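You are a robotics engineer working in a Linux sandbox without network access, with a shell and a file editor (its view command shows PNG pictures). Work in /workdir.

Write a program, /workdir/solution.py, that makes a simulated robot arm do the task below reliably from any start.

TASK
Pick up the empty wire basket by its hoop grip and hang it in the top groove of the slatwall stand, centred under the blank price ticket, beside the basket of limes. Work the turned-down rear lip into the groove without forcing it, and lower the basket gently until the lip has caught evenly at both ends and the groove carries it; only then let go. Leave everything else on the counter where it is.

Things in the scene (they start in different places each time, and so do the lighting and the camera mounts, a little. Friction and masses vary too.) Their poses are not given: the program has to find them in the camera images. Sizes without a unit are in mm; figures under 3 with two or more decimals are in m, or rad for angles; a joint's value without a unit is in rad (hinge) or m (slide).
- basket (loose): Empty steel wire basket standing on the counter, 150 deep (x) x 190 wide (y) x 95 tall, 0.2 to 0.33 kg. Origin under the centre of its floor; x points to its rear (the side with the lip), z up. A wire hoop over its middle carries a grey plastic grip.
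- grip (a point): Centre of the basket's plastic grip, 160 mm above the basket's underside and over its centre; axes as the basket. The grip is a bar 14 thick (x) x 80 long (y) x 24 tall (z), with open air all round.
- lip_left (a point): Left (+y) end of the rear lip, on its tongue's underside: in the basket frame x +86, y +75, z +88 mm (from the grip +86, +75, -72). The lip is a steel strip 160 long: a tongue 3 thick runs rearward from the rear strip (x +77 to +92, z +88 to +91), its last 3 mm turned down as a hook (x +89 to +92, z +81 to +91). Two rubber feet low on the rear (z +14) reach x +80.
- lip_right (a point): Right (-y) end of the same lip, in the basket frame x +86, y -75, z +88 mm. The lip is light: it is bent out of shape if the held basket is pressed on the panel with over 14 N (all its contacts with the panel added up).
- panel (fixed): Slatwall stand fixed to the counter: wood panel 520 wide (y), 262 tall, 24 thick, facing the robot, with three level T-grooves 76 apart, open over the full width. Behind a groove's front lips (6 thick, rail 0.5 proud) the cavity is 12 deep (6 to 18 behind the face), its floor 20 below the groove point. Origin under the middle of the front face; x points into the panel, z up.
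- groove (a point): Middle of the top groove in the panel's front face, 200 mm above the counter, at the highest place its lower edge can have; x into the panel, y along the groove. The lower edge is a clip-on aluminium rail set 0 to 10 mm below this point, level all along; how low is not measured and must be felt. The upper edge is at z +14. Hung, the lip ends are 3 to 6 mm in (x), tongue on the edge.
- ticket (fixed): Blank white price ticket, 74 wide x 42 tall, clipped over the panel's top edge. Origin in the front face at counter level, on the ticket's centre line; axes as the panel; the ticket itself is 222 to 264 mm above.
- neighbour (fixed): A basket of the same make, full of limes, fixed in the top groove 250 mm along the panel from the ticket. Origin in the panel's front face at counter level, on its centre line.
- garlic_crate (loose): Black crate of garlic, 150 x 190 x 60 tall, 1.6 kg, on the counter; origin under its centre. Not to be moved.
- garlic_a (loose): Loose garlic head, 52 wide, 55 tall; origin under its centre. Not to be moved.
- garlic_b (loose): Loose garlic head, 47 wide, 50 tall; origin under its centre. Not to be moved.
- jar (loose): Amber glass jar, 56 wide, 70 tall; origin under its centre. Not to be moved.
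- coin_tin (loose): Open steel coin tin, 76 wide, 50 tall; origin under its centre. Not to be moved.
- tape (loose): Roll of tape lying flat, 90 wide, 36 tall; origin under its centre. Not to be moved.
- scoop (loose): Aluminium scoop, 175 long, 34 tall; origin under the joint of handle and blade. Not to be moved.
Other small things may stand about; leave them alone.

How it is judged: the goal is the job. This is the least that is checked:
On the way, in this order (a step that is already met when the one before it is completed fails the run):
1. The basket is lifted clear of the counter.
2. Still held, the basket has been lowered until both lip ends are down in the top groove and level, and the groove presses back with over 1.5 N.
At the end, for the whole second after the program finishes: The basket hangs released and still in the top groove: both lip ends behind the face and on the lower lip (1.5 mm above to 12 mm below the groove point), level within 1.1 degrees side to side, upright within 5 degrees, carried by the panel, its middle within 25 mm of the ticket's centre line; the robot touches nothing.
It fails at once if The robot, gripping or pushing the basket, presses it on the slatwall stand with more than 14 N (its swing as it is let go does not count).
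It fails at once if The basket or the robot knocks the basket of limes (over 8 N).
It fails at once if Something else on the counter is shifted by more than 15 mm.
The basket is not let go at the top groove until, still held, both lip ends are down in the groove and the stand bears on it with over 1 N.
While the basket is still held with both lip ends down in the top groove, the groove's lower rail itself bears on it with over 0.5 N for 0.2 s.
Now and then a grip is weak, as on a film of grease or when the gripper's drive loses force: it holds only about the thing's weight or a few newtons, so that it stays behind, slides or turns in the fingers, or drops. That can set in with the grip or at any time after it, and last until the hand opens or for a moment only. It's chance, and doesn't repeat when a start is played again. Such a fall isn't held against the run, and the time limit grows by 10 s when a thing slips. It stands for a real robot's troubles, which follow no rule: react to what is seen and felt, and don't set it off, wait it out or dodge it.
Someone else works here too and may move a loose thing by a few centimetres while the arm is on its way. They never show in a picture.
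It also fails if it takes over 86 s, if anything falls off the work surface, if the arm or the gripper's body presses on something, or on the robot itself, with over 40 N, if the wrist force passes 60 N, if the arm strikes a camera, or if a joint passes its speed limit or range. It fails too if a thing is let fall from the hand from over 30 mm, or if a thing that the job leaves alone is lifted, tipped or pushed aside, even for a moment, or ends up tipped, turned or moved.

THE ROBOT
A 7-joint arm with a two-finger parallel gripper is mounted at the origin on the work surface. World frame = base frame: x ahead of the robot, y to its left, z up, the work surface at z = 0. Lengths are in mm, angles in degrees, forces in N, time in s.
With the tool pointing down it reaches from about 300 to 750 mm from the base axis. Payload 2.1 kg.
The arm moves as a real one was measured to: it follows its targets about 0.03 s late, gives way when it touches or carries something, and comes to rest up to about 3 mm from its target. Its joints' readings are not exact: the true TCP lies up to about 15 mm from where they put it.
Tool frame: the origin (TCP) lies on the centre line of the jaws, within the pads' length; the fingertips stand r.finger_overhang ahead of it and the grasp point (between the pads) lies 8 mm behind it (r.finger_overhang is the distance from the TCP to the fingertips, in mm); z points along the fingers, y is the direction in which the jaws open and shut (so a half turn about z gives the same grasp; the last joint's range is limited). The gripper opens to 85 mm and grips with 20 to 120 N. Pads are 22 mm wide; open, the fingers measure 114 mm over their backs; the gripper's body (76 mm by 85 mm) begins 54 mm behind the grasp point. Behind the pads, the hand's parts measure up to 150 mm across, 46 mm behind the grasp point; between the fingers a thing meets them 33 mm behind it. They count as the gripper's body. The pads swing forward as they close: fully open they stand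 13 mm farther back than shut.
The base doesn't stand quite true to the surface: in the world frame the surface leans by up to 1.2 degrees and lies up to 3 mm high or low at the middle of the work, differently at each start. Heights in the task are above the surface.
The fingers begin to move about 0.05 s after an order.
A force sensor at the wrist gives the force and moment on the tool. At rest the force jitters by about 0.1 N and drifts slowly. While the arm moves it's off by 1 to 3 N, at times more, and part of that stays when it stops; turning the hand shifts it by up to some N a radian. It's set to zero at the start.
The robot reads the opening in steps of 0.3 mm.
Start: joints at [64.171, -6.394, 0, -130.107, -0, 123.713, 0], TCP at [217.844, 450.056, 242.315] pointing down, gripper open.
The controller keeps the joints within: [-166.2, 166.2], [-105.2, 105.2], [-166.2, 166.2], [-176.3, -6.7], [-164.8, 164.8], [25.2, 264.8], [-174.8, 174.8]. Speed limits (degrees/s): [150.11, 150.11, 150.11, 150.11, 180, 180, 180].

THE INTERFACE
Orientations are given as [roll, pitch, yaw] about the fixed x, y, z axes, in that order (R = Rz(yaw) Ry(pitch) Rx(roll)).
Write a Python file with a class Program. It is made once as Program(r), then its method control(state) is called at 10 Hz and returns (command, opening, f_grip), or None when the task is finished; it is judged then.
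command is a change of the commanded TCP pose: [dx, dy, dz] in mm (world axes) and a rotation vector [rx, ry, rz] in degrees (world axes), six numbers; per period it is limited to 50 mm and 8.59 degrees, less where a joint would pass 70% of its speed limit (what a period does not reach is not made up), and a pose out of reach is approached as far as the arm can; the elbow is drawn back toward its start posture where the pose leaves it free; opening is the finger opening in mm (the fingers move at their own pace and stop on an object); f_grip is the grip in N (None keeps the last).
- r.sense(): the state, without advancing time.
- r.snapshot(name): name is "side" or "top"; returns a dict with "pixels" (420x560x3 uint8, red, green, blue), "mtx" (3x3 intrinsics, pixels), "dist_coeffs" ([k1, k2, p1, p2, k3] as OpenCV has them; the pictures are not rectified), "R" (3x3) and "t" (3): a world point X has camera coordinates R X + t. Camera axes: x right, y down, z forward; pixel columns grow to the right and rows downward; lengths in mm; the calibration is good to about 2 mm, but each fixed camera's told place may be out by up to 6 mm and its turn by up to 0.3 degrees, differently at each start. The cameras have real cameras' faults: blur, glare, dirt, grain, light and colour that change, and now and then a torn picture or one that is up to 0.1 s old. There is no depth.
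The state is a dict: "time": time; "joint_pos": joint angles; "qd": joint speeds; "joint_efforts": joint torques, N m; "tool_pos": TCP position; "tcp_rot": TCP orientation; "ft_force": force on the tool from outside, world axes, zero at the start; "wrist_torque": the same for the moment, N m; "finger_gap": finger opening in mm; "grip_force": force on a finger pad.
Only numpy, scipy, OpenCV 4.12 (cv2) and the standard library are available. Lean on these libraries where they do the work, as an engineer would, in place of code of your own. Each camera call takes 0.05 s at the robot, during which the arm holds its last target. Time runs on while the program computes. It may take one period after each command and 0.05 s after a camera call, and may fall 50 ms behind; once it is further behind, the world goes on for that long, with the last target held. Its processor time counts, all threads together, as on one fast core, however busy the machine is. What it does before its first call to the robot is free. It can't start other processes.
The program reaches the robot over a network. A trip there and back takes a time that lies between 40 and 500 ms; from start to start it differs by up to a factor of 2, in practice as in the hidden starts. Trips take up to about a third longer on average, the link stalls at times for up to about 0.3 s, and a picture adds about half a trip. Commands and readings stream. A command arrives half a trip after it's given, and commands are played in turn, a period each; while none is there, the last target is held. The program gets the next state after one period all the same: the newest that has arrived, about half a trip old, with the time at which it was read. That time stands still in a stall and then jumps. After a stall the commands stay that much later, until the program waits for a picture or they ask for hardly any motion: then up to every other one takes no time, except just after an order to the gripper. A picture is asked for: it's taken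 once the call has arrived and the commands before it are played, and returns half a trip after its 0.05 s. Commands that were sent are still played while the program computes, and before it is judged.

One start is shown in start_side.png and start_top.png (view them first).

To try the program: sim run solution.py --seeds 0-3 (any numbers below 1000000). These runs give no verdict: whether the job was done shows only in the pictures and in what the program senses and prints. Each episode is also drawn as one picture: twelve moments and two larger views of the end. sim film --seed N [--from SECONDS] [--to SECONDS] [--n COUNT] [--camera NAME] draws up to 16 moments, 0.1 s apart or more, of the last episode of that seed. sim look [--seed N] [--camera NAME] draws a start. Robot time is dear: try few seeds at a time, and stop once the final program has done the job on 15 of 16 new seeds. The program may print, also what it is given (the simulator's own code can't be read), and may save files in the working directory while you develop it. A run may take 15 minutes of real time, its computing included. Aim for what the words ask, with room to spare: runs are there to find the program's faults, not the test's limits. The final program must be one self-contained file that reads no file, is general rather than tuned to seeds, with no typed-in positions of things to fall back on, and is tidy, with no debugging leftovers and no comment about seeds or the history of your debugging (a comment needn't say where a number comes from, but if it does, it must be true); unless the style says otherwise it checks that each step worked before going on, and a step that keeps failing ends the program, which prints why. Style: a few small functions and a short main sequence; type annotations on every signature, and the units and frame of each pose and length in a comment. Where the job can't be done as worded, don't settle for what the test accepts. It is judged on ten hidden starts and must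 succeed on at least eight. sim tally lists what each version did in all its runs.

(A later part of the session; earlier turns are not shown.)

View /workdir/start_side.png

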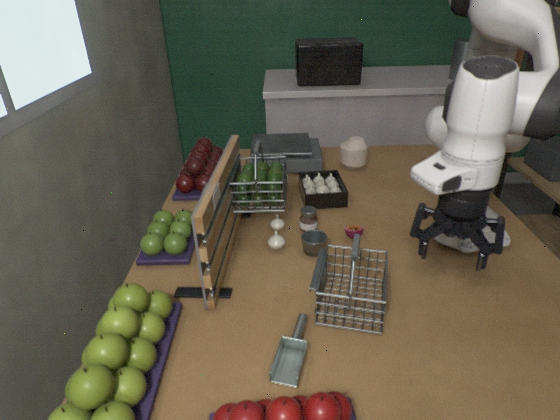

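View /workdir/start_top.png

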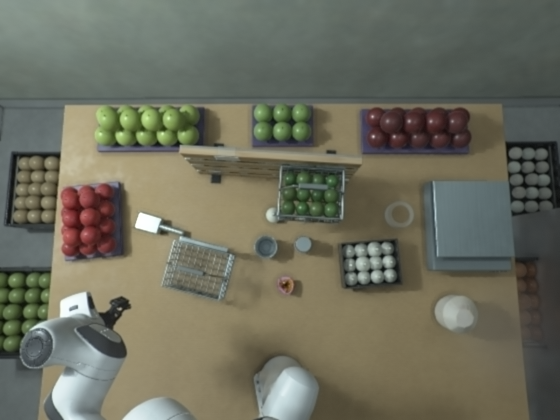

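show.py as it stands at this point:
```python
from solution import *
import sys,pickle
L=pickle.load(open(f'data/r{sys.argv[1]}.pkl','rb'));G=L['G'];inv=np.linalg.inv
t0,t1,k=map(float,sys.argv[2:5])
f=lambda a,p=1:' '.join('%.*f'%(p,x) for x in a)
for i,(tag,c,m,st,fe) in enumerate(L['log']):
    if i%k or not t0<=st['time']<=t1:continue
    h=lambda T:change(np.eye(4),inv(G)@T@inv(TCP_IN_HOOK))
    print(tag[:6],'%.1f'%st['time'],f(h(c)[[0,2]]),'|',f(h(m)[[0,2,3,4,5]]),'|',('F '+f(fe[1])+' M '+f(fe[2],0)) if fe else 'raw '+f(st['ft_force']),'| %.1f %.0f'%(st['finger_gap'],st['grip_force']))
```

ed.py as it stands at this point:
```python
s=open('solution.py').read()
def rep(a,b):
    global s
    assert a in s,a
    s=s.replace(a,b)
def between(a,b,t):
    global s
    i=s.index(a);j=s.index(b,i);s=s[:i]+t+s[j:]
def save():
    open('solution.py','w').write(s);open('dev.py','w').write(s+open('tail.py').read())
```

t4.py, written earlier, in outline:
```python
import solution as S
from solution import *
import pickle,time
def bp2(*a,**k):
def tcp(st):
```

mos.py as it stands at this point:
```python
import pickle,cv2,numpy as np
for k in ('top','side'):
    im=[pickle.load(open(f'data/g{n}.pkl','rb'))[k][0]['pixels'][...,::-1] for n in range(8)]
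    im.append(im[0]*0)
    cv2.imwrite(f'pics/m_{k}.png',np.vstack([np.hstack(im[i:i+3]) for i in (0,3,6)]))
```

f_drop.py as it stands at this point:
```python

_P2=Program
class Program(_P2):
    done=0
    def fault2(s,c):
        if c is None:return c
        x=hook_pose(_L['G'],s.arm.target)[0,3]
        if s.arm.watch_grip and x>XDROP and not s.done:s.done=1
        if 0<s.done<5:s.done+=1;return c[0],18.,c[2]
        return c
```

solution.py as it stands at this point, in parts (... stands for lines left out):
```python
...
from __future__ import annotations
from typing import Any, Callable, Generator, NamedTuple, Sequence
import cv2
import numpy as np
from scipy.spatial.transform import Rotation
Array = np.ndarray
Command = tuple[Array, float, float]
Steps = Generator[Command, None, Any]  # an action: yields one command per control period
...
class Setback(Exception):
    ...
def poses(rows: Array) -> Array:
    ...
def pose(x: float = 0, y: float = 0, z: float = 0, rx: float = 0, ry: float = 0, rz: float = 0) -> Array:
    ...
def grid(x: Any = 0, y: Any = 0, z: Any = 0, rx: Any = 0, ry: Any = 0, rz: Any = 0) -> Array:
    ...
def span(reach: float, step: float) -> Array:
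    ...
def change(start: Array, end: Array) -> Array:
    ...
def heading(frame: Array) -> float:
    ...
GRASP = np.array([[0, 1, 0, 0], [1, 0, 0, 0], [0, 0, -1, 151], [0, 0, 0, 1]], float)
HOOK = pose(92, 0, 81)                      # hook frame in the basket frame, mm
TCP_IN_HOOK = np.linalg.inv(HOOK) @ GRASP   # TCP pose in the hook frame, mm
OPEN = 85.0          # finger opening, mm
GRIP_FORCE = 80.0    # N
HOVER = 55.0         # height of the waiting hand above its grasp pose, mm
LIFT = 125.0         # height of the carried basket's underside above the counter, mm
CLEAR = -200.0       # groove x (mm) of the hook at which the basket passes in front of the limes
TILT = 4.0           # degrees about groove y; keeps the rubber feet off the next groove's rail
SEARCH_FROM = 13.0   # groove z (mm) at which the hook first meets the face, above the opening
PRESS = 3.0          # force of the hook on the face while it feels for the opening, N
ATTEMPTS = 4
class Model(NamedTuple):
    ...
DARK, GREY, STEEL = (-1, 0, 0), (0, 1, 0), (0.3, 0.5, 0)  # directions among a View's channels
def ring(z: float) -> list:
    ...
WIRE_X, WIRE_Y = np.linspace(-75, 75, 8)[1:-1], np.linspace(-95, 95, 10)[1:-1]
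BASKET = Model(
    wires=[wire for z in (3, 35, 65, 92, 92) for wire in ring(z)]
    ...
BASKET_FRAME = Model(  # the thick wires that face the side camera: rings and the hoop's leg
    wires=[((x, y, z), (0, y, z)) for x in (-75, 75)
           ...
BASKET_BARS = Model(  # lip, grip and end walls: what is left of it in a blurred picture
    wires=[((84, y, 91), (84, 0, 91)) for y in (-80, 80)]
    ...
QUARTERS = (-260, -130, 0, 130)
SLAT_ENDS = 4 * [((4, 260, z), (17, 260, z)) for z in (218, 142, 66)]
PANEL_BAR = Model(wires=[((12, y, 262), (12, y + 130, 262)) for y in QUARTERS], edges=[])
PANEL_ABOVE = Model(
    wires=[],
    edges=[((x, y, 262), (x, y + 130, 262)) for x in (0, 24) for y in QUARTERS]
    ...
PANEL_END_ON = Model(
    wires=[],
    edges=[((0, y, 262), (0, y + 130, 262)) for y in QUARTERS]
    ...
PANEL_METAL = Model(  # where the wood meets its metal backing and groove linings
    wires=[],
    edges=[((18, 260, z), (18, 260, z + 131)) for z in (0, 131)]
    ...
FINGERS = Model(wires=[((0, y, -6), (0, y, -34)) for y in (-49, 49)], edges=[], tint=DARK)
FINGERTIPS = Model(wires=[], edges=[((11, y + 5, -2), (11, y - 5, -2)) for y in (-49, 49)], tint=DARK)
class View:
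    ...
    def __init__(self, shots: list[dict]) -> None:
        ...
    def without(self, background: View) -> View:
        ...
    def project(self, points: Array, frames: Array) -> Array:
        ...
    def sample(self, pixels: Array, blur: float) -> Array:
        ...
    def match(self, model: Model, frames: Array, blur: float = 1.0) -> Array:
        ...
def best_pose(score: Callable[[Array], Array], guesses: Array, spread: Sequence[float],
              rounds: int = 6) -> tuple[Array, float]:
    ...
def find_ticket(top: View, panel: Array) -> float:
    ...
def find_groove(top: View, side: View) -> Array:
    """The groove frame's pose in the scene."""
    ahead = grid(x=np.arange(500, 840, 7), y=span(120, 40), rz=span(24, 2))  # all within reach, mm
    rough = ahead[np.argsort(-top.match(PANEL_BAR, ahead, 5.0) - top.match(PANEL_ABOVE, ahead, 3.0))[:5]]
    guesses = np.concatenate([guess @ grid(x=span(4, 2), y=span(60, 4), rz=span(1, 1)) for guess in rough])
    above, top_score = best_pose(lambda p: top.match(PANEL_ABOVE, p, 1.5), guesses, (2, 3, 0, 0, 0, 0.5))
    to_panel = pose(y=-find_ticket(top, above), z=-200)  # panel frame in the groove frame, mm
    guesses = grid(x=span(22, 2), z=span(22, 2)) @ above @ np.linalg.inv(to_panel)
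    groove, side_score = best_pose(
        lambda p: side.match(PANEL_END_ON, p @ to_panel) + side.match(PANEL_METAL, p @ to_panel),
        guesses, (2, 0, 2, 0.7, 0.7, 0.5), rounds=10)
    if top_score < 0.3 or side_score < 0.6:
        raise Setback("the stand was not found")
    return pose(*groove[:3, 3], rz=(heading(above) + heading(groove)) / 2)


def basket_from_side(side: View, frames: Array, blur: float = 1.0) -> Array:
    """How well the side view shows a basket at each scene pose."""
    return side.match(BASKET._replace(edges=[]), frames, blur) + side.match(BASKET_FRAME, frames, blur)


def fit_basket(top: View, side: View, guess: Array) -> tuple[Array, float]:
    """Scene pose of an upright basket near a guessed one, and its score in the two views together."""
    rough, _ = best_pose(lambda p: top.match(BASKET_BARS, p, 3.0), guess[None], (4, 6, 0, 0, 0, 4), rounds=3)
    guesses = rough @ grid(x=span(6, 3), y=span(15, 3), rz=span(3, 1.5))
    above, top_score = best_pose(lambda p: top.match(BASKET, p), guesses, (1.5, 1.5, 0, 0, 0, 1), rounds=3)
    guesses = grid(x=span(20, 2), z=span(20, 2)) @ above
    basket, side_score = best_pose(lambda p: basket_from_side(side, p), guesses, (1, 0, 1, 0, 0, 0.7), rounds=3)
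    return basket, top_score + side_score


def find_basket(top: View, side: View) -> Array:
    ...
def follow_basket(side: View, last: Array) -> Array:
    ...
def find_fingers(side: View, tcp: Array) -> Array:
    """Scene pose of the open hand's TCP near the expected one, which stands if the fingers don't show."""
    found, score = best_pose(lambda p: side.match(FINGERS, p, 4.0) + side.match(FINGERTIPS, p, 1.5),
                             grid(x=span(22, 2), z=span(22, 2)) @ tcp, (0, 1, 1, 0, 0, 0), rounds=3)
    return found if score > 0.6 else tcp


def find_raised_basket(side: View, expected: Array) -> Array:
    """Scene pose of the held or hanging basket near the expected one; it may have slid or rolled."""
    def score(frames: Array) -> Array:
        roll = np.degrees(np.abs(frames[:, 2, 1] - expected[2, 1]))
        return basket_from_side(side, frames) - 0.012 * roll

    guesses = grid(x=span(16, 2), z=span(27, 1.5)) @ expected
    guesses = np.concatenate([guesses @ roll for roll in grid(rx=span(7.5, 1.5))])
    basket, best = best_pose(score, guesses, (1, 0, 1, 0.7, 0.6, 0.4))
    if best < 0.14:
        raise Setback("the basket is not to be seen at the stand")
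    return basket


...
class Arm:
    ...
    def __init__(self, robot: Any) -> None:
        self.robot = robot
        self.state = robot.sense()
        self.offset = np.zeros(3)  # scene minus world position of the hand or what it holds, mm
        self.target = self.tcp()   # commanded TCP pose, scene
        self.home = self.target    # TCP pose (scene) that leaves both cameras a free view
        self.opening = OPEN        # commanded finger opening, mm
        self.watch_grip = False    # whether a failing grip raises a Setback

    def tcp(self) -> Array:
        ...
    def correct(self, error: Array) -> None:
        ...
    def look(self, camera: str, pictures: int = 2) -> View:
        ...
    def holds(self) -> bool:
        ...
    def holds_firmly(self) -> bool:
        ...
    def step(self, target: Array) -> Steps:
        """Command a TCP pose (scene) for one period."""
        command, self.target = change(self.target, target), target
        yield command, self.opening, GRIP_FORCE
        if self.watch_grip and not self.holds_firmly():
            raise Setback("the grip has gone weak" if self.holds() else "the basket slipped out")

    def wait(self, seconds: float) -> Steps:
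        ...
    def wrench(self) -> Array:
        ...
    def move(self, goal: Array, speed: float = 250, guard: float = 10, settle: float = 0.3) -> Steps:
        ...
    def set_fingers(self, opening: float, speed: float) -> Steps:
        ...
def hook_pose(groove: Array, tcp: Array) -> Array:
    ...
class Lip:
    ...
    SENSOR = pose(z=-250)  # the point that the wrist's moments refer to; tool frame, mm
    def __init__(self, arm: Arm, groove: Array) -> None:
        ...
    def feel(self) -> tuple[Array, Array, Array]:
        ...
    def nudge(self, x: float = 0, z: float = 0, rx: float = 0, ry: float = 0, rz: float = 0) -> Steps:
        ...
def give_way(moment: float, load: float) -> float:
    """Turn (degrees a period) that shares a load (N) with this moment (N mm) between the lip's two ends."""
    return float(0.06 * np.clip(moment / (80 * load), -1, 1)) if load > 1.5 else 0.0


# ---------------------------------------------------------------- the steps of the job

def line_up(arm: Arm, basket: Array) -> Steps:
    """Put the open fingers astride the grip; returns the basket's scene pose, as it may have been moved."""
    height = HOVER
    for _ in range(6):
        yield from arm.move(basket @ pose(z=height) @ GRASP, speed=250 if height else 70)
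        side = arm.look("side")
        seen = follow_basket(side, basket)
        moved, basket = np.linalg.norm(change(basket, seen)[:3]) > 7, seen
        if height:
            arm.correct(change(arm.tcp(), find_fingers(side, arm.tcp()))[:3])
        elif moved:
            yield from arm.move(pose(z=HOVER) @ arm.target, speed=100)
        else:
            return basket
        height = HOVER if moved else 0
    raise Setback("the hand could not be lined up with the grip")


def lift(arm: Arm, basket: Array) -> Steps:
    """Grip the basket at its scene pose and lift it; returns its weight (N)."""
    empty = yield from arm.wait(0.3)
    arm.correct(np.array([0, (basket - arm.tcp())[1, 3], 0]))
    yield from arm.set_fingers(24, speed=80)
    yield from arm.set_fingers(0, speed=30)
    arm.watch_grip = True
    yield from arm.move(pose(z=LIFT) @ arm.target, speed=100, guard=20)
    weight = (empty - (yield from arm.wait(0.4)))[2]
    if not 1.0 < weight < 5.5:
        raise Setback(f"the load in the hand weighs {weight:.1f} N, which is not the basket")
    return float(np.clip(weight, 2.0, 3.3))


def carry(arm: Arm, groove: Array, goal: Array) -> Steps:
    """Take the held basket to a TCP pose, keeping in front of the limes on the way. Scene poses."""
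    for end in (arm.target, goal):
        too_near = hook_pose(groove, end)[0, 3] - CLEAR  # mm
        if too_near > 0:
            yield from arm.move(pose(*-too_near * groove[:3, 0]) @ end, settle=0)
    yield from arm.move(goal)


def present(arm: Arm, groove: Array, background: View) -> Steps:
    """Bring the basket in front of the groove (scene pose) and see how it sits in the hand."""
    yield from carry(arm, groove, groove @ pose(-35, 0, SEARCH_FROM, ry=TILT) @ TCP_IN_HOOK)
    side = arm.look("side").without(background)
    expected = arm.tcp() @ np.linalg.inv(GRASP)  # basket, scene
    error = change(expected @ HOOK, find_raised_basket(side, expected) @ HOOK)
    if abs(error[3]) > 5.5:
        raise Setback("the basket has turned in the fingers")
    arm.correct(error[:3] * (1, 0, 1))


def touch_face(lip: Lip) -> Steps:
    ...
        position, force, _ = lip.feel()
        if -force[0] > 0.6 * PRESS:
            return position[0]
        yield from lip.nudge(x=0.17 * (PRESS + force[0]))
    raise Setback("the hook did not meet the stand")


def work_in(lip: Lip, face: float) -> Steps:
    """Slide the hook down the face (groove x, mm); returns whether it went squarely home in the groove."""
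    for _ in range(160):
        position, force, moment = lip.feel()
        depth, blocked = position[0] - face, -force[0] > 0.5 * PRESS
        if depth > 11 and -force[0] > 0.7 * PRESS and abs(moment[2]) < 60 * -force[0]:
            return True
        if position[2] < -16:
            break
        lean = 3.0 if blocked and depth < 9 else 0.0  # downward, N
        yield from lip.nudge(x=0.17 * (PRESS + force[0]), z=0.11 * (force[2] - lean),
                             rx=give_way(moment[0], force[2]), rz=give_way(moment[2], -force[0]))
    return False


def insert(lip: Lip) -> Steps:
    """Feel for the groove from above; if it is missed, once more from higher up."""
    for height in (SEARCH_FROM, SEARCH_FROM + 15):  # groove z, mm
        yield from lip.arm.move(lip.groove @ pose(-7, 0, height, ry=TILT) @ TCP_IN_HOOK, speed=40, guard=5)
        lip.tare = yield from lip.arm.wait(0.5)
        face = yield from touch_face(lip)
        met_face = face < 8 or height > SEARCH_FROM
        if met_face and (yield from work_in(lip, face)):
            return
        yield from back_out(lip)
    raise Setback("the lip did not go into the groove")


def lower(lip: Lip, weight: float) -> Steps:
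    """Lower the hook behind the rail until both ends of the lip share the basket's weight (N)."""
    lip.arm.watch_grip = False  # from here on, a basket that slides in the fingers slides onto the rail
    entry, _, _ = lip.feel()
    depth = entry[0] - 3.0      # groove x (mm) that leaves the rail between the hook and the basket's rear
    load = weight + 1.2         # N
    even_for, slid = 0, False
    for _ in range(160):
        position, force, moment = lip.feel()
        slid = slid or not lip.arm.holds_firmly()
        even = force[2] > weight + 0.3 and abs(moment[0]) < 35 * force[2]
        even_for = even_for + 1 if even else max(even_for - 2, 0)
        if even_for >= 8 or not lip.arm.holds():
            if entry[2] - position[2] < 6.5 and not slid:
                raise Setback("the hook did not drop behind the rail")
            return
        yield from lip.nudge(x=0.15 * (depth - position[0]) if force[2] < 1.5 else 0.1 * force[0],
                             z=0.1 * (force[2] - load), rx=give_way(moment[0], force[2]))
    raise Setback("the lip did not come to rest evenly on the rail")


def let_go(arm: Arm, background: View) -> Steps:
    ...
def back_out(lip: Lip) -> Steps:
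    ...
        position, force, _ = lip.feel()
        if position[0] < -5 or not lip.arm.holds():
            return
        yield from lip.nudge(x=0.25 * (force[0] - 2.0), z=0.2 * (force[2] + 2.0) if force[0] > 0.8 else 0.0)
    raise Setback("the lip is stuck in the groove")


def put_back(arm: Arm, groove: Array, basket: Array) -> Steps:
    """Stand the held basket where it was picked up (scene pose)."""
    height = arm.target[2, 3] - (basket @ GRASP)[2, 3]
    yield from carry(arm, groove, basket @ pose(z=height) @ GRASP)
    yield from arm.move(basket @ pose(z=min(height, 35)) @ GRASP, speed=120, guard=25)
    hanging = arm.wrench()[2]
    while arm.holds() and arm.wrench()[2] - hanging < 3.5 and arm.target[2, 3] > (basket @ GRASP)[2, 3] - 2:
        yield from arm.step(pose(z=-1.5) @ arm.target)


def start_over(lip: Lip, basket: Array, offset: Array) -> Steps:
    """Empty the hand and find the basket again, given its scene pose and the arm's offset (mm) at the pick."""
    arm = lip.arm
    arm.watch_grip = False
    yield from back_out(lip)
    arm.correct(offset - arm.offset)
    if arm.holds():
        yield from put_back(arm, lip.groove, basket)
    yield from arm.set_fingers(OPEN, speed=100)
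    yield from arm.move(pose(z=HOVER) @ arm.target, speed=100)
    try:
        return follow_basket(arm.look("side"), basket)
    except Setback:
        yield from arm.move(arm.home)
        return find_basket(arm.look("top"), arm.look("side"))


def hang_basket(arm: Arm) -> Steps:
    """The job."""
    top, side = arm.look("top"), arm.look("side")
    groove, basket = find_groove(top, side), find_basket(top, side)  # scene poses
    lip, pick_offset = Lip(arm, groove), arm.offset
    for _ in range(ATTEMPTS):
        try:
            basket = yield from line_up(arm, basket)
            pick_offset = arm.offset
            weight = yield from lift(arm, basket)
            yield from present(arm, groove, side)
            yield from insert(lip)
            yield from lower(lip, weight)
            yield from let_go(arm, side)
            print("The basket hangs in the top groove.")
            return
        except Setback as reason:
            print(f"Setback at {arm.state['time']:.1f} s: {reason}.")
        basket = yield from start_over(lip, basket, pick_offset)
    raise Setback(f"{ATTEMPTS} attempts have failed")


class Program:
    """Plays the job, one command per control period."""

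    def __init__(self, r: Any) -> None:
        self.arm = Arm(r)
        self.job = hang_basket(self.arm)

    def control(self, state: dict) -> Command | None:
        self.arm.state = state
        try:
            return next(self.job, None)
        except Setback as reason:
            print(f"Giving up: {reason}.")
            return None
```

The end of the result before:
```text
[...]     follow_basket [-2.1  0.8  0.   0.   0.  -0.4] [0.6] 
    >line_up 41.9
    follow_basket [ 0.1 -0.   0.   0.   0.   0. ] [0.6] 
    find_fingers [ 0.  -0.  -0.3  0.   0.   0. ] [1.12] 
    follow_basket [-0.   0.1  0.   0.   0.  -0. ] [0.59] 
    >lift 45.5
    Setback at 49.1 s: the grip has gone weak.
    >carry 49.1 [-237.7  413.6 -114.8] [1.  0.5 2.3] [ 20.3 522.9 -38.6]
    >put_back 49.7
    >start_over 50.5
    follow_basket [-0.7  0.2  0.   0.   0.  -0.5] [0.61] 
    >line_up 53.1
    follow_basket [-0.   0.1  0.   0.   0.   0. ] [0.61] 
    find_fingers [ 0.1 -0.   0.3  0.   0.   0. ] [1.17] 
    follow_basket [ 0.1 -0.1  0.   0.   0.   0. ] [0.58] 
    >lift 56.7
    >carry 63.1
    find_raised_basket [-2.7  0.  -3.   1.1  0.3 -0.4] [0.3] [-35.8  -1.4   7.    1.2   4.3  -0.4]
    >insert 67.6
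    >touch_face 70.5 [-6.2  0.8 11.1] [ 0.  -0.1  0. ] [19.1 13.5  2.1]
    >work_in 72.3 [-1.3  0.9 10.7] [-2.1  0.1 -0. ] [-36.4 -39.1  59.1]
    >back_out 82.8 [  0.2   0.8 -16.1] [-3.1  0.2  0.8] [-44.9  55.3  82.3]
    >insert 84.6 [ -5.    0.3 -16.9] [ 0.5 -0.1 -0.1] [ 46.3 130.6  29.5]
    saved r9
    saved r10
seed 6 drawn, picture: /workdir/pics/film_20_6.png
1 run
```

```bash
cd /workdir; python3 show.py 9 47 51.5 2; python3 show.py 9 72 83 4; python3 show.py 6 19.8 21.5 2; python3 - <<'E'
import pickle,cv2,numpy as np
a=pickle.load(open('data/r6.pkl','rb'))['pics'];b=pickle.load(open('data/r7.pkl','rb'))['pics']
c=lambda p,x,y:cv2.resize(p[2]['pixels'][y:y+200,x:x+200,::-1],None,fx=3,fy=3,interpolation=cv2.INTER_CUBIC)
cv2.imwrite('pics/z.png',np.vstack([np.hstack([c(a[-3],160,90),c(a[-1],170,130),c(b[8],200,170)]),np.hstack([c(b[12],200,130),c(b[14],200,130),c(b[18],160,110)])]))
E
```

View /workdir/pics/z.png

```text
lift 47.0 -238.3 -115.4 | -238.2 -115.0 0.1 0.1 -14.4 | raw -0.2 0.2 -0.2 | 47.9 0
lift 47.2 -238.3 -115.4 | -238.2 -115.0 0.1 0.1 -14.4 | raw -0.3 0.2 -0.2 | 32.5 0
lift 47.4 -238.3 -115.4 | -238.2 -115.0 0.1 0.1 -14.4 | raw -0.3 0.2 -0.1 | 24.1 0
lift 47.6 -238.3 -115.4 | -238.2 -115.0 0.1 0.1 -14.4 | raw -0.3 0.2 -0.1 | 24.1 0
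lift 47.8 -238.3 -115.4 | -238.2 -115.0 0.1 0.1 -14.4 | raw -0.2 0.1 -0.1 | 24.1 0
lift 47.9 -238.3 -115.4 | -238.2 -115.0 0.1 0.1 -14.4 | raw -0.1 0.2 -0.0 | 21.6 0
lift 48.2 -238.3 -115.4 | -238.2 -115.0 0.1 0.1 -14.4 | raw -0.2 0.2 -0.0 | 18.8 0
lift 48.4 -238.3 -115.4 | -237.7 -114.9 0.1 0.0 -14.4 | raw 0.3 0.4 1.2 | 13.7 16
lift 48.6 -238.3 -115.4 | -237.6 -114.7 0.1 0.0 -14.4 | raw -0.1 0.3 0.6 | 13.2 78
lift 48.8 -238.3 -115.4 | -237.7 -114.8 0.1 0.0 -14.4 | raw 0.0 0.5 -0.6 | 14.0 11
lift 49.0 -238.3 -114.5 | -237.7 -114.8 0.1 0.0 -14.4 | raw 0.2 0.5 -0.7 | 14.0 10
carry 49.2 -238.3 -114.5 | -237.7 -114.8 0.1 0.0 -14.4 | raw 0.1 0.6 -0.7 | 14.0 10
carry 49.4 -238.3 -114.5 | -237.7 -114.8 0.1 0.0 -14.4 | raw 0.2 0.5 -0.7 | 14.0 10
carry 49.6 -238.3 -114.5 | -237.7 -114.8 0.1 0.0 -14.4 | raw 0.2 0.4 -0.7 | 14.0 10
put_ba 49.8 -238.3 -114.5 | -237.7 -114.8 0.1 0.0 -14.4 | raw 0.2 0.4 -0.7 | 14.0 10
put_ba 50.0 -238.3 -114.5 | -237.7 -114.8 0.1 0.0 -14.4 | raw 0.2 0.4 -0.6 | 14.0 10
put_ba 50.2 -238.3 -114.5 | -237.7 -114.8 0.1 0.0 -14.4 | raw 0.2 0.4 -0.7 | 14.0 10
put_ba 50.4 -238.3 -117.5 | -237.7 -114.8 0.1 0.0 -14.4 | raw 0.2 0.4 -0.7 | 14.0 10
start_ 50.6 -238.3 -117.5 | -237.7 -115.1 0.1 0.0 -14.4 | raw 0.1 0.1 1.1 | 14.0 10
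start_ 50.8 -238.3 -117.5 | -238.3 -117.4 0.1 0.1 -14.4 | raw -0.3 0.5 -0.3 | 26.3 0
start_ 51.0 -238.3 -117.5 | -238.1 -117.3 0.1 0.1 -14.5 | raw -0.2 0.2 -0.1 | 45.4 0
start_ 51.2 -238.3 -117.5 | -238.1 -117.3 0.1 0.1 -14.5 | raw -0.2 0.4 -0.2 | 63.0 0
start_ 51.4 -238.3 -117.5 | -238.1 -117.3 0.1 0.1 -14.5 | raw -0.2 0.4 -0.1 | 79.5 0
touch_ 72.1 0.7 13.0 | -1.4 10.6 3.1 4.0 -0.1 | F -1.3 0.1 -0.1 M -27 11 47 | 13.2 78
work_i 72.5 1.2 12.0 | -1.3 10.7 3.1 4.2 -0.1 | F -2.7 -0.0 0.0 M 19 -11 90 | 13.2 78
work_i 72.9 1.3 10.9 | -1.3 9.9 3.1 4.2 -0.0 | F -2.8 0.2 0.6 M -64 -8 77 | 13.2 78
work_i 73.3 1.6 9.8 | -1.3 9.0 3.1 4.3 0.1 | F -2.6 0.2 0.6 M -46 -14 67 | 13.2 78
work_i 73.7 1.8 8.8 | -1.0 8.0 3.1 4.3 0.1 | F -2.6 0.2 0.8 M -59 -2 87 | 13.2 78
work_i 74.0 2.8 7.7 | 0.7 6.8 3.1 4.2 0.1 | F -1.6 0.3 -0.2 M -62 -73 15 | 13.2 78
work_i 74.5 3.5 6.5 | 0.7 5.7 3.1 4.2 0.2 | F -2.2 0.4 0.4 M -121 -67 -16 | 13.2 78
work_i 74.9 3.8 5.3 | 0.7 4.4 3.1 4.3 0.2 | F -2.7 0.0 0.2 M -2 -7 9 | 13.2 78
work_i 75.3 3.8 4.1 | 0.8 2.8 3.2 4.4 0.2 | F -3.3 -0.2 0.1 M 86 -76 54 | 13.2 78
work_i 75.7 3.5 2.9 | 0.8 2.0 3.1 4.4 0.3 | F -3.6 0.1 0.4 M -20 -86 60 | 13.2 78
work_i 76.1 3.3 1.7 | 0.9 0.8 3.1 4.4 0.3 | F -2.9 0.3 0.1 M -76 -6 94 | 13.2 78
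work_i 76.5 3.4 0.5 | 0.9 -0.3 3.1 4.4 0.3 | F -2.9 0.3 0.2 M -64 -13 2 | 13.2 78
work_i 76.9 3.5 -0.7 | 0.8 -1.5 3.1 4.4 0.3 | F -2.8 0.2 0.5 M -45 60 -28 | 13.2 78
work_i 77.3 3.5 -1.8 | 0.8 -2.6 3.1 4.4 0.3 | F -3.0 -0.1 0.5 M 23 34 -48 | 13.2 78
work_i 77.7 3.5 -2.9 | 0.9 -3.6 3.1 4.4 0.3 | F -2.9 0.4 0.3 M -95 8 -185 | 13.2 78
work_i 78.1 3.7 -3.9 | 1.0 -4.7 3.1 4.4 0.1 | F -2.7 0.3 0.7 M -120 113 -174 | 13.2 78
work_i 78.5 3.9 -4.9 | 1.0 -5.6 3.1 4.4 -0.0 | F -2.8 -0.1 0.7 M -20 140 -64 | 13.2 78
work_i 78.9 3.7 -5.8 | 0.9 -6.9 3.1 4.4 -0.1 | F -3.4 -0.1 1.1 M -24 36 -17 | 13.2 78
work_i 79.3 3.6 -6.6 | 0.8 -7.8 3.1 4.4 -0.1 | F -3.4 -0.3 1.1 M 55 6 0 | 13.2 78
work_i 79.7 3.3 -7.6 | 0.7 -8.7 3.1 4.4 -0.1 | F -3.4 -0.3 0.8 M 73 -17 12 | 13.2 78
work_i 80.1 3.1 -8.5 | 0.7 -9.7 3.1 4.4 -0.1 | F -3.1 0.1 0.9 M -49 36 1 | 13.2 78
work_i 80.5 3.0 -9.4 | 0.6 -10.5 3.2 4.4 -0.1 | F -3.1 0.1 1.0 M -63 6 8 | 13.2 78
work_i 80.9 3.1 -10.3 | 0.5 -11.3 3.2 4.4 -0.1 | F -2.8 -0.2 0.8 M 47 79 29 | 13.2 78
work_i 81.3 3.2 -11.2 | 0.4 -12.3 3.1 4.4 -0.1 | F -2.8 0.1 0.8 M -15 105 36 | 13.2 78
work_i 81.7 3.2 -12.2 | 0.4 -13.3 3.1 4.4 -0.1 | F -3.1 -0.0 0.8 M 5 43 49 | 13.2 78
work_i 82.1 3.1 -13.2 | 0.3 -14.3 3.1 4.4 -0.1 | F -3.0 0.4 0.6 M -73 74 40 | 13.2 78
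work_i 82.5 3.1 -14.3 | 0.2 -15.3 3.1 4.4 -0.0 | F -3.0 0.4 0.6 M -93 71 52 | 13.2 78
back_o 82.9 1.6 -14.8 | 0.2 -16.4 3.1 4.4 0.1 | F -3.1 0.3 0.7 M -88 33 76 | 13.2 78
carry 19.9 -60.8 13.0 | -105.9 11.5 0.3 3.6 0.0 | raw -1.2 -0.3 -2.6 | 13.2 77
carry 20.1 -38.2 13.0 | -67.3 10.5 0.3 3.7 0.0 | raw 0.1 -0.3 -3.5 | 13.2 77
carry 20.3 -35.0 13.0 | -40.5 10.7 0.3 3.8 -0.0 | raw 0.2 0.2 -3.2 | 13.2 77
carry 20.5 -47.2 13.0 | -32.8 12.7 0.2 3.8 0.0 | raw -0.0 -0.2 0.0 | 17.9 0
carry 20.7 -77.8 13.0 | -39.8 12.3 -0.0 4.1 0.1 | raw 0.3 -0.3 -0.5 | 17.9 0
carry 20.9 -117.5 13.0 | -67.7 13.5 -0.1 4.2 -0.1 | raw 0.9 0.3 0.6 | 0.6 0
carry 21.1 -157.2 13.0 | -106.9 13.7 -0.2 4.2 -0.1 | raw 0.8 0.3 -0.0 | 0.0 0
carry 21.3 -187.8 13.0 | -147.7 13.9 -0.2 4.2 -0.1 | raw -0.4 0.5 -1.3 | 0.0 0
```

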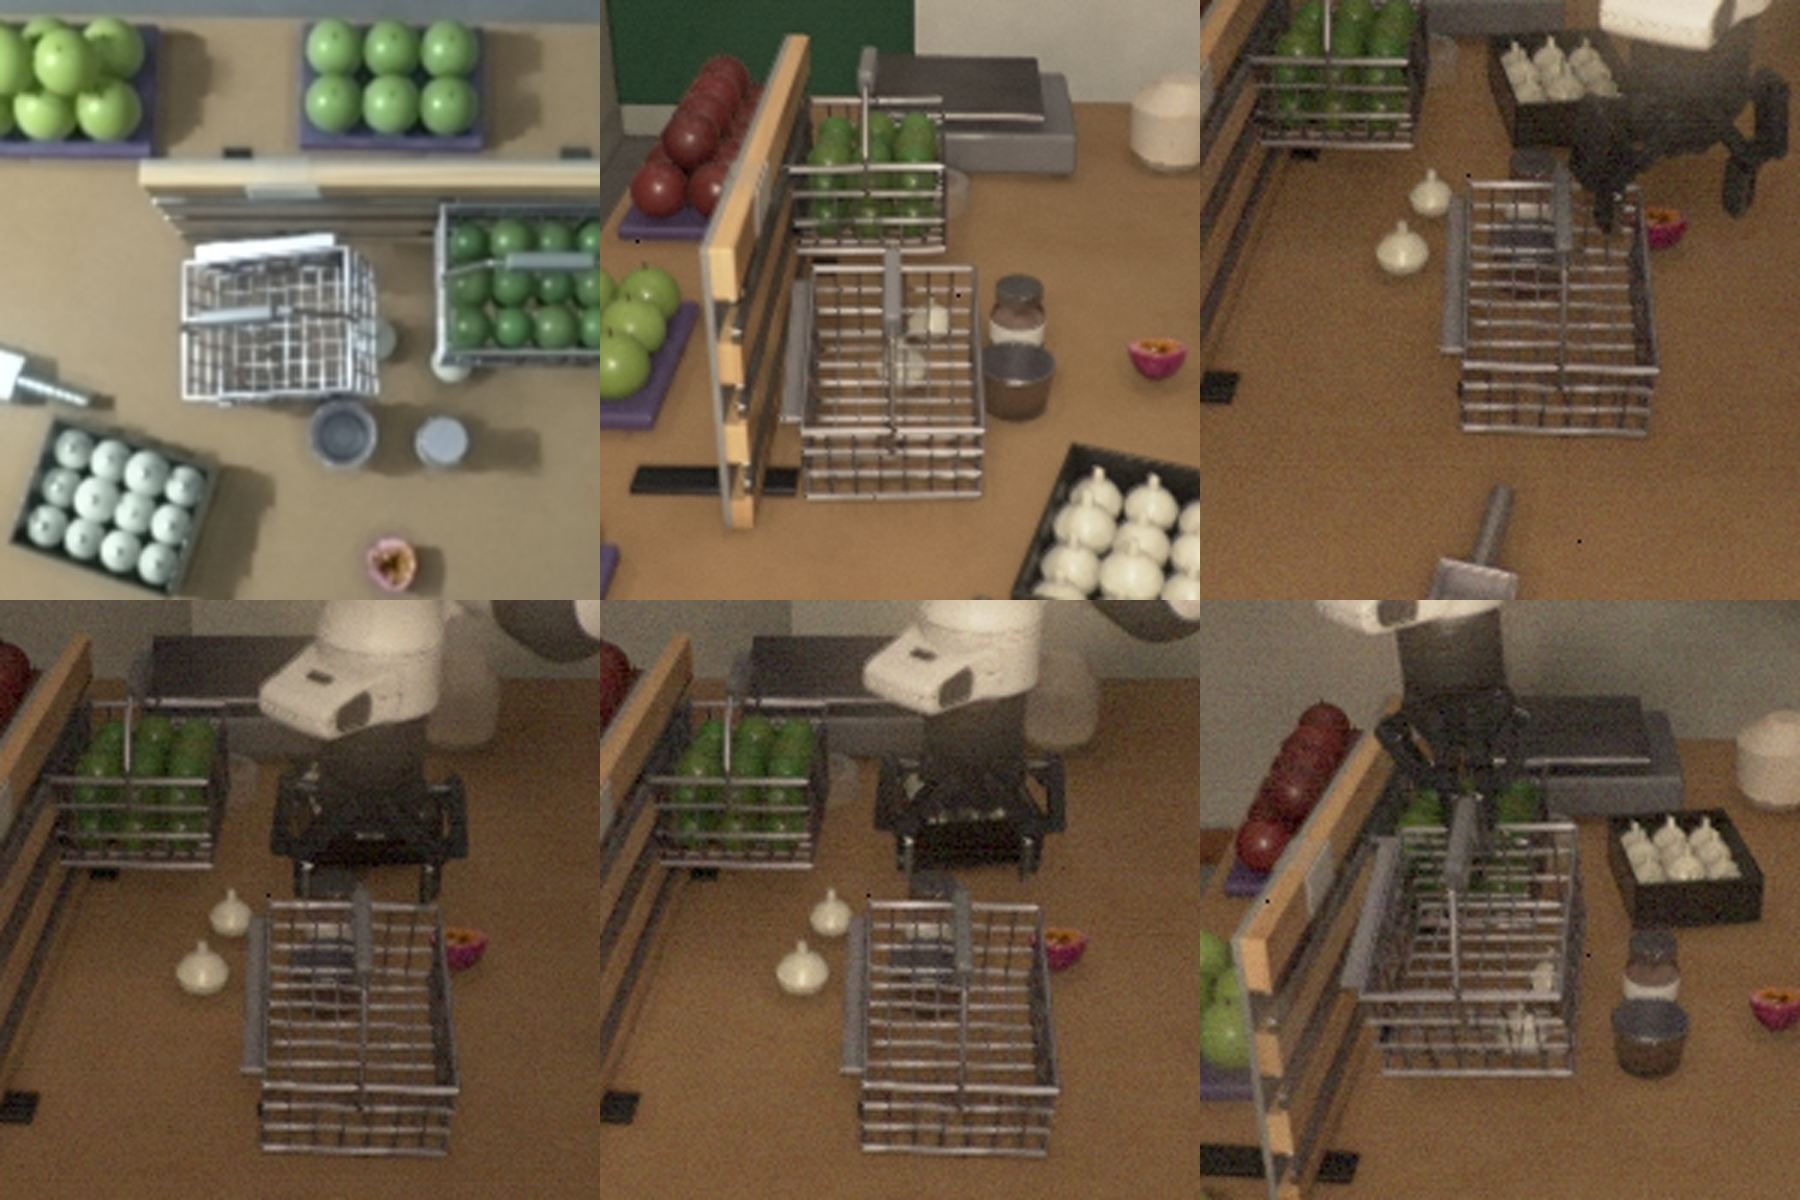

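```bash
cd /workdir; python3 - <<'E'
from ed import *
rep("    return pose(*groove[:3, 3], rz=(heading(above) + heading(groove)) / 2)","    return pose(*groove[:3, 3], rz=(heading(above) + heading(groove)) / 2) @ pose(rx=np.degrees(groove[2, 1]))")
between("def fit_basket(","def find_raised_basket",'''def resting(frames: Array) -> Array:
    """The baskets' scene poses, raised or lowered until their lowest corner is on the counter."""
    frames = frames.copy()
    frames[..., 2, 3] = np.abs(frames[..., 2, :2]) @ (75, 95)
    return frames


def fit_basket(top: View, side: View, guess: Array, tilt: float) -> tuple[Array, float]:
    """Scene pose of a basket near a guess, and its score in both views; tilt: doubt in roll and pitch, degrees."""
    def from_above(model: Model, blur: float) -> Callable[[Array], Array]:
        return lambda rims: top.match(model, resting(rims @ pose(z=-92)), blur)

    rim, _ = best_pose(from_above(BASKET_BARS, 3.0), guess[None] @ pose(z=92), (4, 6, 0, tilt, tilt, 4), rounds=4)
    guesses = rim @ grid(x=span(3, 3), y=span(15, 3), rx=span(2 * tilt, 2), rz=span(3, 1.5))
    rim, top_score = best_pose(from_above(BASKET, 1.0), guesses, (1.5, 1.5, 0, tilt / 2, tilt / 2, 1), rounds=4)
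    guesses = grid(x=span(20, 2), z=span(20, 2)) @ resting(rim @ pose(z=-92))
    basket, side_score = best_pose(lambda p: basket_from_side(side, p), guesses,
                                   (1, 0, 1, tilt / 3, tilt / 3, 0.7), rounds=4)
    return basket, top_score + side_score


def find_basket(top: View, side: View, groove: Array, fell_at: Array | None = None) -> Array:
    """Scene pose of the empty basket: upright anywhere in reach, or leaning near where it fell (scene, mm)."""
    if fell_at is None:
        guesses, tilt, candidates = grid(x=np.arange(220, 660, 9), y=span(450, 12), rz=span(45, 10)), 0, 4
    else:
        turns = grid(rx=span(24, 8), ry=span(24, 6), rz=span(30, 10)) @ pose(z=-92)
        places = pose(*fell_at) @ grid(x=span(99, 9), y=span(135, 15))
        guesses, tilt, candidates = resting((places[:, None] @ turns).reshape(-1, 4, 4)), 3, 10
    x, y = (np.linalg.inv(groove) @ guesses[:, :, 3].T)[:2]
    guesses = guesses[(x < -200) | ((x < -70) & (abs(y) < 130))]  # not in the stand, nor by the limes
    scores = top.match(BASKET_BARS, guesses, 4.0)
    fits = []
    for _ in range(candidates):
        guess = guesses[scores.argmax()]
        scores[np.linalg.norm(guesses[:, :3, 3] - guess[:3, 3], axis=1) < (20 if tilt else 50)] = -1
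        fits.append(fit_basket(top, side, guess, tilt))
    basket, score = max(fits, key=lambda fit: fit[1])
    if score < 0.42:
        raise Setback("the empty basket was not found standing on the counter")
    return basket


def follow_basket(side: View, last: Array) -> Array:
    """Scene pose of the basket, which may have been slid over the counter since its last scene pose."""
    place = pose(*last[:3, 3])
    attitude = np.linalg.inv(place) @ last
    rough = place @ grid(x=span(64, 4), y=span(63, 7), rz=span(16, 4))
    rough = rough[np.argsort(-basket_from_side(side, rough @ attitude, 2.0))[:12]]
    nearby = grid(x=span(2, 2), y=span(3, 3), rz=span(1.5, 1.5))
    guesses = np.concatenate([guess @ nearby for guess in (place, *rough)])
    place, score = best_pose(lambda p: basket_from_side(side, p @ attitude), guesses, (1, 2, 0, 0, 0, 1), rounds=4)
    if score < 0.25:
        raise Setback("the basket is not where it was last seen")
    return place @ attitude


def find_fingers(side: View, tcp: Array) -> Array:
    """Scene pose of the open hand's TCP near the expected one, which stands if the fingers don't show."""
    def score(frames: Array) -> Array:
        distance = np.linalg.norm(frames[:, :3, 3] - tcp[:3, 3], axis=1)
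        return side.match(FINGERS, frames, 4.0) + side.match(FINGERTIPS, frames, 1.5) - 0.008 * distance

    found, best = best_pose(score, grid(x=span(20, 2), z=span(16, 2)) @ tcp, (0, 1, 1, 0, 0, 0), rounds=3)
    return found if best > 0.78 else tcp


''')
rep("        self.watch_grip = False    # whether a failing grip raises a Setback","        self.grip_check: Callable[[], bool] | None = None  # has to stay true, or a Setback is raised")
rep("if self.watch_grip and not self.holds_firmly():","if self.grip_check and not self.grip_check():")
rep("arm.watch_grip = True","arm.grip_check = arm.holds_firmly")
rep("lip.arm.watch_grip = False ","lip.arm.grip_check = None  ")
a=s.index("def carry(");b=s.index("def present(")
between("def carry(","def present(","")
between("def line_up(","def lift(",'''def travel(arm: Arm, groove: Array, goal: Array) -> Steps:
    """Go to a TCP pose, making any long sideways move in front of the limes. Scene poses."""
    ends = [(tcp, hook_pose(groove, tcp)[:3, 3]) for tcp in (arm.target, goal)]
    sideways = abs(ends[0][1][1] - ends[1][1][1])  # mm
    for tcp, hook in ends:
        if sideways > 60 and hook[0] > CLEAR:
            yield from arm.move(pose(*(CLEAR - hook[0]) * groove[:3, 0]) @ tcp, settle=0)
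    yield from arm.move(goal)


def line_up(arm: Arm, groove: Array, basket: Array) -> Steps:
    """Put the open fingers astride the grip; returns the basket's scene pose, as it may have been moved."""
    for _ in range(4):
        hand_corner = np.linalg.inv(groove) @ basket @ (75, 0, 260, 1)  # groove frame, mm
        if hand_corner[0] > 0:
            raise Setback("the basket leans too near the stand for the hand")
        yield from travel(arm, groove, basket @ pose(z=HOVER) @ GRASP)
        side = arm.look("side")
        arm.correct(change(arm.tcp(), find_fingers(side, arm.tcp()))[:3])
        aimed_at, basket = basket, follow_basket(side, basket)
        if np.linalg.norm(change(aimed_at, basket)[:3]) > 7:
            continue
        yield from arm.move(basket @ GRASP, speed=70)
        aimed_at, basket = basket, follow_basket(arm.look("side"), basket)
        if np.linalg.norm(change(aimed_at, basket)[:3]) < 7:
            return basket
        yield from arm.move(aimed_at @ pose(z=HOVER) @ GRASP, speed=100)
    raise Setback("the hand could not be lined up with the grip")


''')
rep("(basket - arm.tcp())[1, 3]","change(arm.tcp(), basket @ GRASP)[1]")
rep("speed=100, guard=20)","speed=110, guard=12)")
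rep("yield from carry(","yield from travel(")
rep('''and see how it sits in the hand."""''','''and sight it; returns its roll in the hand (degrees)."""''')
rep("    arm.correct(error[:3] * (1, 0, 1))\n","    arm.correct(error[:3] * (1, 0, 1))\n    return error[3]\n")
between("def work_in(","def lower(",'''def work_in(lip: Lip, face: float) -> Steps:
    """Slide the hook down the face (groove x, mm); returns whether it went squarely home in the groove."""
    for _ in range(250):
        position, force, moment = lip.feel()
        inside, blocked = position[0] - face > 11, -force[0] > 0.5 * PRESS
        if inside and -force[0] > 0.7 * PRESS and abs(moment[2]) < 50 * -force[0]:
            return True
        if position[2] < -12:
            break
        lean = 3.2 if blocked and not inside else 0.0  # downward, N
        yield from lip.nudge(x=0.17 * (PRESS + force[0]), z=0.11 * (force[2] - lean),
                             rx=2 * give_way(moment[0], force[2]),
                             rz=1.5 * give_way(moment[2], -force[0]) if inside else 0.0)
    return False


def insert(lip: Lip, roll: float) -> Steps:
    """Feel for the groove from above, given the basket's roll in the hand (degrees).

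    If the level lip misses it, try again from higher up with one corner low and leading.
    """
    level, cornerwise = pose(-7, 0, SEARCH_FROM), pose(-10, 0, SEARCH_FROM + 12, rx=2.5, rz=2)  # hook, groove frame
    for start in (level, cornerwise):
        goal = lip.groove @ start @ pose(rx=-roll, ry=TILT) @ TCP_IN_HOOK
        yield from lip.arm.move(goal, speed=40, guard=5)
        lip.tare = yield from lip.arm.wait(0.5)
        face = yield from touch_face(lip)
        met_face = face < 8 or start is cornerwise
        if met_face and (yield from work_in(lip, face)):
            return
        yield from back_out(lip)
    raise Setback("the lip did not go into the groove")


''')
rep("position[2] < 6.5 and","position[2] < 6.0 and")
between("def put_back(","class Program",'''def put_back(arm: Arm, groove: Array, basket: Array) -> Steps:
    """Stand the held basket where it was picked up (scene pose)."""
    grasp = basket @ GRASP                   # TCP, scene
    height = arm.target[2, 3] - grasp[2, 3]  # mm
    if height > 30:
        yield from travel(arm, groove, pose(z=height) @ grasp)
        yield from arm.move(pose(z=30) @ grasp, speed=120)
    hanging = arm.wrench()[2]
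    while arm.wrench()[2] - hanging < 3.5 and arm.target[2, 3] > grasp[2, 3]:
        yield from arm.step(pose(z=-1.5) @ arm.target)
    yield from arm.wait(0.2)


def start_over(lip: Lip, basket: Array, offset: Array) -> Steps:
    """Empty the hand; returns the basket's scene pose, given that and the arm's offset (mm) at the pick."""
    arm, stood_down = lip.arm, False
    arm.grip_check = None
    yield from back_out(lip)
    arm.correct(offset - arm.offset)
    if arm.holds():
        arm.grip_check = arm.holds
        try:
            yield from put_back(arm, lip.groove, basket)
            stood_down = True
        except Setback:
            if arm.holds():
                raise
        arm.grip_check = None
    left_at = arm.tcp()[:3, 3]  # scene, mm
    yield from arm.set_fingers(OPEN, speed=100)
    yield from arm.move(arm.target @ pose(z=-HOVER), speed=100, settle=0)
    if stood_down:
        return basket
    yield from travel(arm, lip.groove, arm.home)
    return find_basket(arm.look("top"), arm.look("side"), lip.groove, left_at)


def hang_basket(arm: Arm) -> Steps:
    """The job."""
    top, side = arm.look("top"), arm.look("side")
    groove = find_groove(top, side)          # scene pose
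    basket = find_basket(top, side, groove)  # scene pose
    lip, pick_offset = Lip(arm, groove), arm.offset
    for _ in range(ATTEMPTS):
        try:
            basket = yield from line_up(arm, groove, basket)
            pick_offset = arm.offset
            weight = yield from lift(arm, basket)
            roll = yield from present(arm, groove, side)
            yield from insert(lip, roll)
            yield from lower(lip, weight)
            yield from let_go(arm, side)
            print("The basket hangs in the top groove.")
            return
        except Setback as reason:
            print(f"Setback at {arm.state['time']:.1f} s: {reason}.")
        basket = yield from start_over(lip, basket, pick_offset)
    raise Setback(f"{ATTEMPTS} attempts have failed")


''')
save()
E
sed -i 's/s.arm.watch_grip/s.arm.grip_check/' f_drop.py
cat > t9.py <<'E'
from t4 import *
for n in range(8):
    d=pickle.load(open(f'data/g{n}.pkl','rb'));top,side=View(d['top'][:2]),View(d['side'][:2]);G=find_groove(top,side)
    B=find_basket(top,side,G);sc.clear();t=time.process_time();B2=find_basket(top,side,G,B[:3,3]+[30,-40,0]);print(n,co(B),change(B,B2),round(time.process_time()-t,1),np.reshape(sc,(-1,3))[:,1:].sum(1))
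L=pickle.load(open('data/r6.pkl','rb'));a=[p[2] for p in L['pics']];sc.clear()
B=find_basket(View(a[-4:-2]),View(a[-2:]),L['G'],np.array([530,100,0]));print(co(B),np.reshape(sc,(-1,3)).T,change(B,follow_basket(View(a[-1:]),B)))
M=Model(ring(92)+ring(3),BASKET.edges);cv2.imwrite('pics/z.png',np.hstack([draw(a[-4:-2],[M],B),draw(a[-2:],[M],B,240)]))
E
python3 t9.py
```

View /workdir/pics/z.png

```text
0 [343.31 304.46  11.66   0.     0.    12.45] [ 0.96 -0.19 -3.98  1.28 -0.56  0.29] 2.1 [0.75 0.26 0.24 0.24 0.45 0.42 0.71 0.7  0.29 0.49]
1 [ 358.28 -294.75    8.22    0.      0.    -12.05] [-4.75  2.85  0.8   0.69  2.09 -0.62] 2.2 [0.45 0.59 0.43 0.37 0.41 0.29 0.5  0.24 0.29 0.45]
2 [369.2  290.08   4.06   0.     0.    15.77] [ 0.07  0.05 -3.96  1.61 -0.3   0.13] 2.2 [0.53 0.73 0.25 0.32 0.2  0.23 0.73 0.24 0.38 0.28]
3 [372.75 315.6   11.8    0.     0.    16.82] [-6.32 -3.04  0.26 -1.01  1.84 -1.41] 2.1 [0.57 0.35 0.5  0.25 0.36 0.39 0.33 0.24 0.38 0.35]
4 [ 360.47 -284.49   -3.68    0.     -0.     -7.34] [-1.51  1.32  0.16  0.31 -0.35 -1.45] 2.0 [0.52 0.49 0.46 0.87 0.32 0.34 0.33 0.43 0.26 0.47]
5 [ 358.99 -280.7    -5.03    0.      0.     -3.99] [-8.94  3.   -1.69  1.71  2.43 -2.46] 2.0 [0.42 0.31 0.41 0.43 0.57 0.23 0.23 0.31 0.42 0.35]
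6 [374.5  305.55   5.66   0.     0.   -15.63] [-2.4  -3.1  -4.1   0.47  0.8   0.04] 2.0 [0.56 0.83 0.56 0.44 0.62 0.52 0.34 0.3  0.21 0.33]
7 [356.74 289.94   3.34   0.     0.    17.97] [-0.   -0.33 -1.73  1.38 -0.66 -0.88] 2.1 [0.81 0.83 0.49 0.25 0.3  0.46 0.25 0.26 0.26 0.47]
[553.87  96.6   56.19 -23.2    1.7   -0.36] [[0.19 0.16 0.15 0.14 0.19 0.16 0.14 0.13 0.17 0.12]
 [0.18 0.12 0.2  0.11 0.11 0.13 0.19 0.2  0.16 0.11]
 [0.12 0.27 0.31 0.17 0.12 0.24 0.41 0.34 0.22 0.18]] [4.79 0.29 0.   0.   0.   0.16]
```

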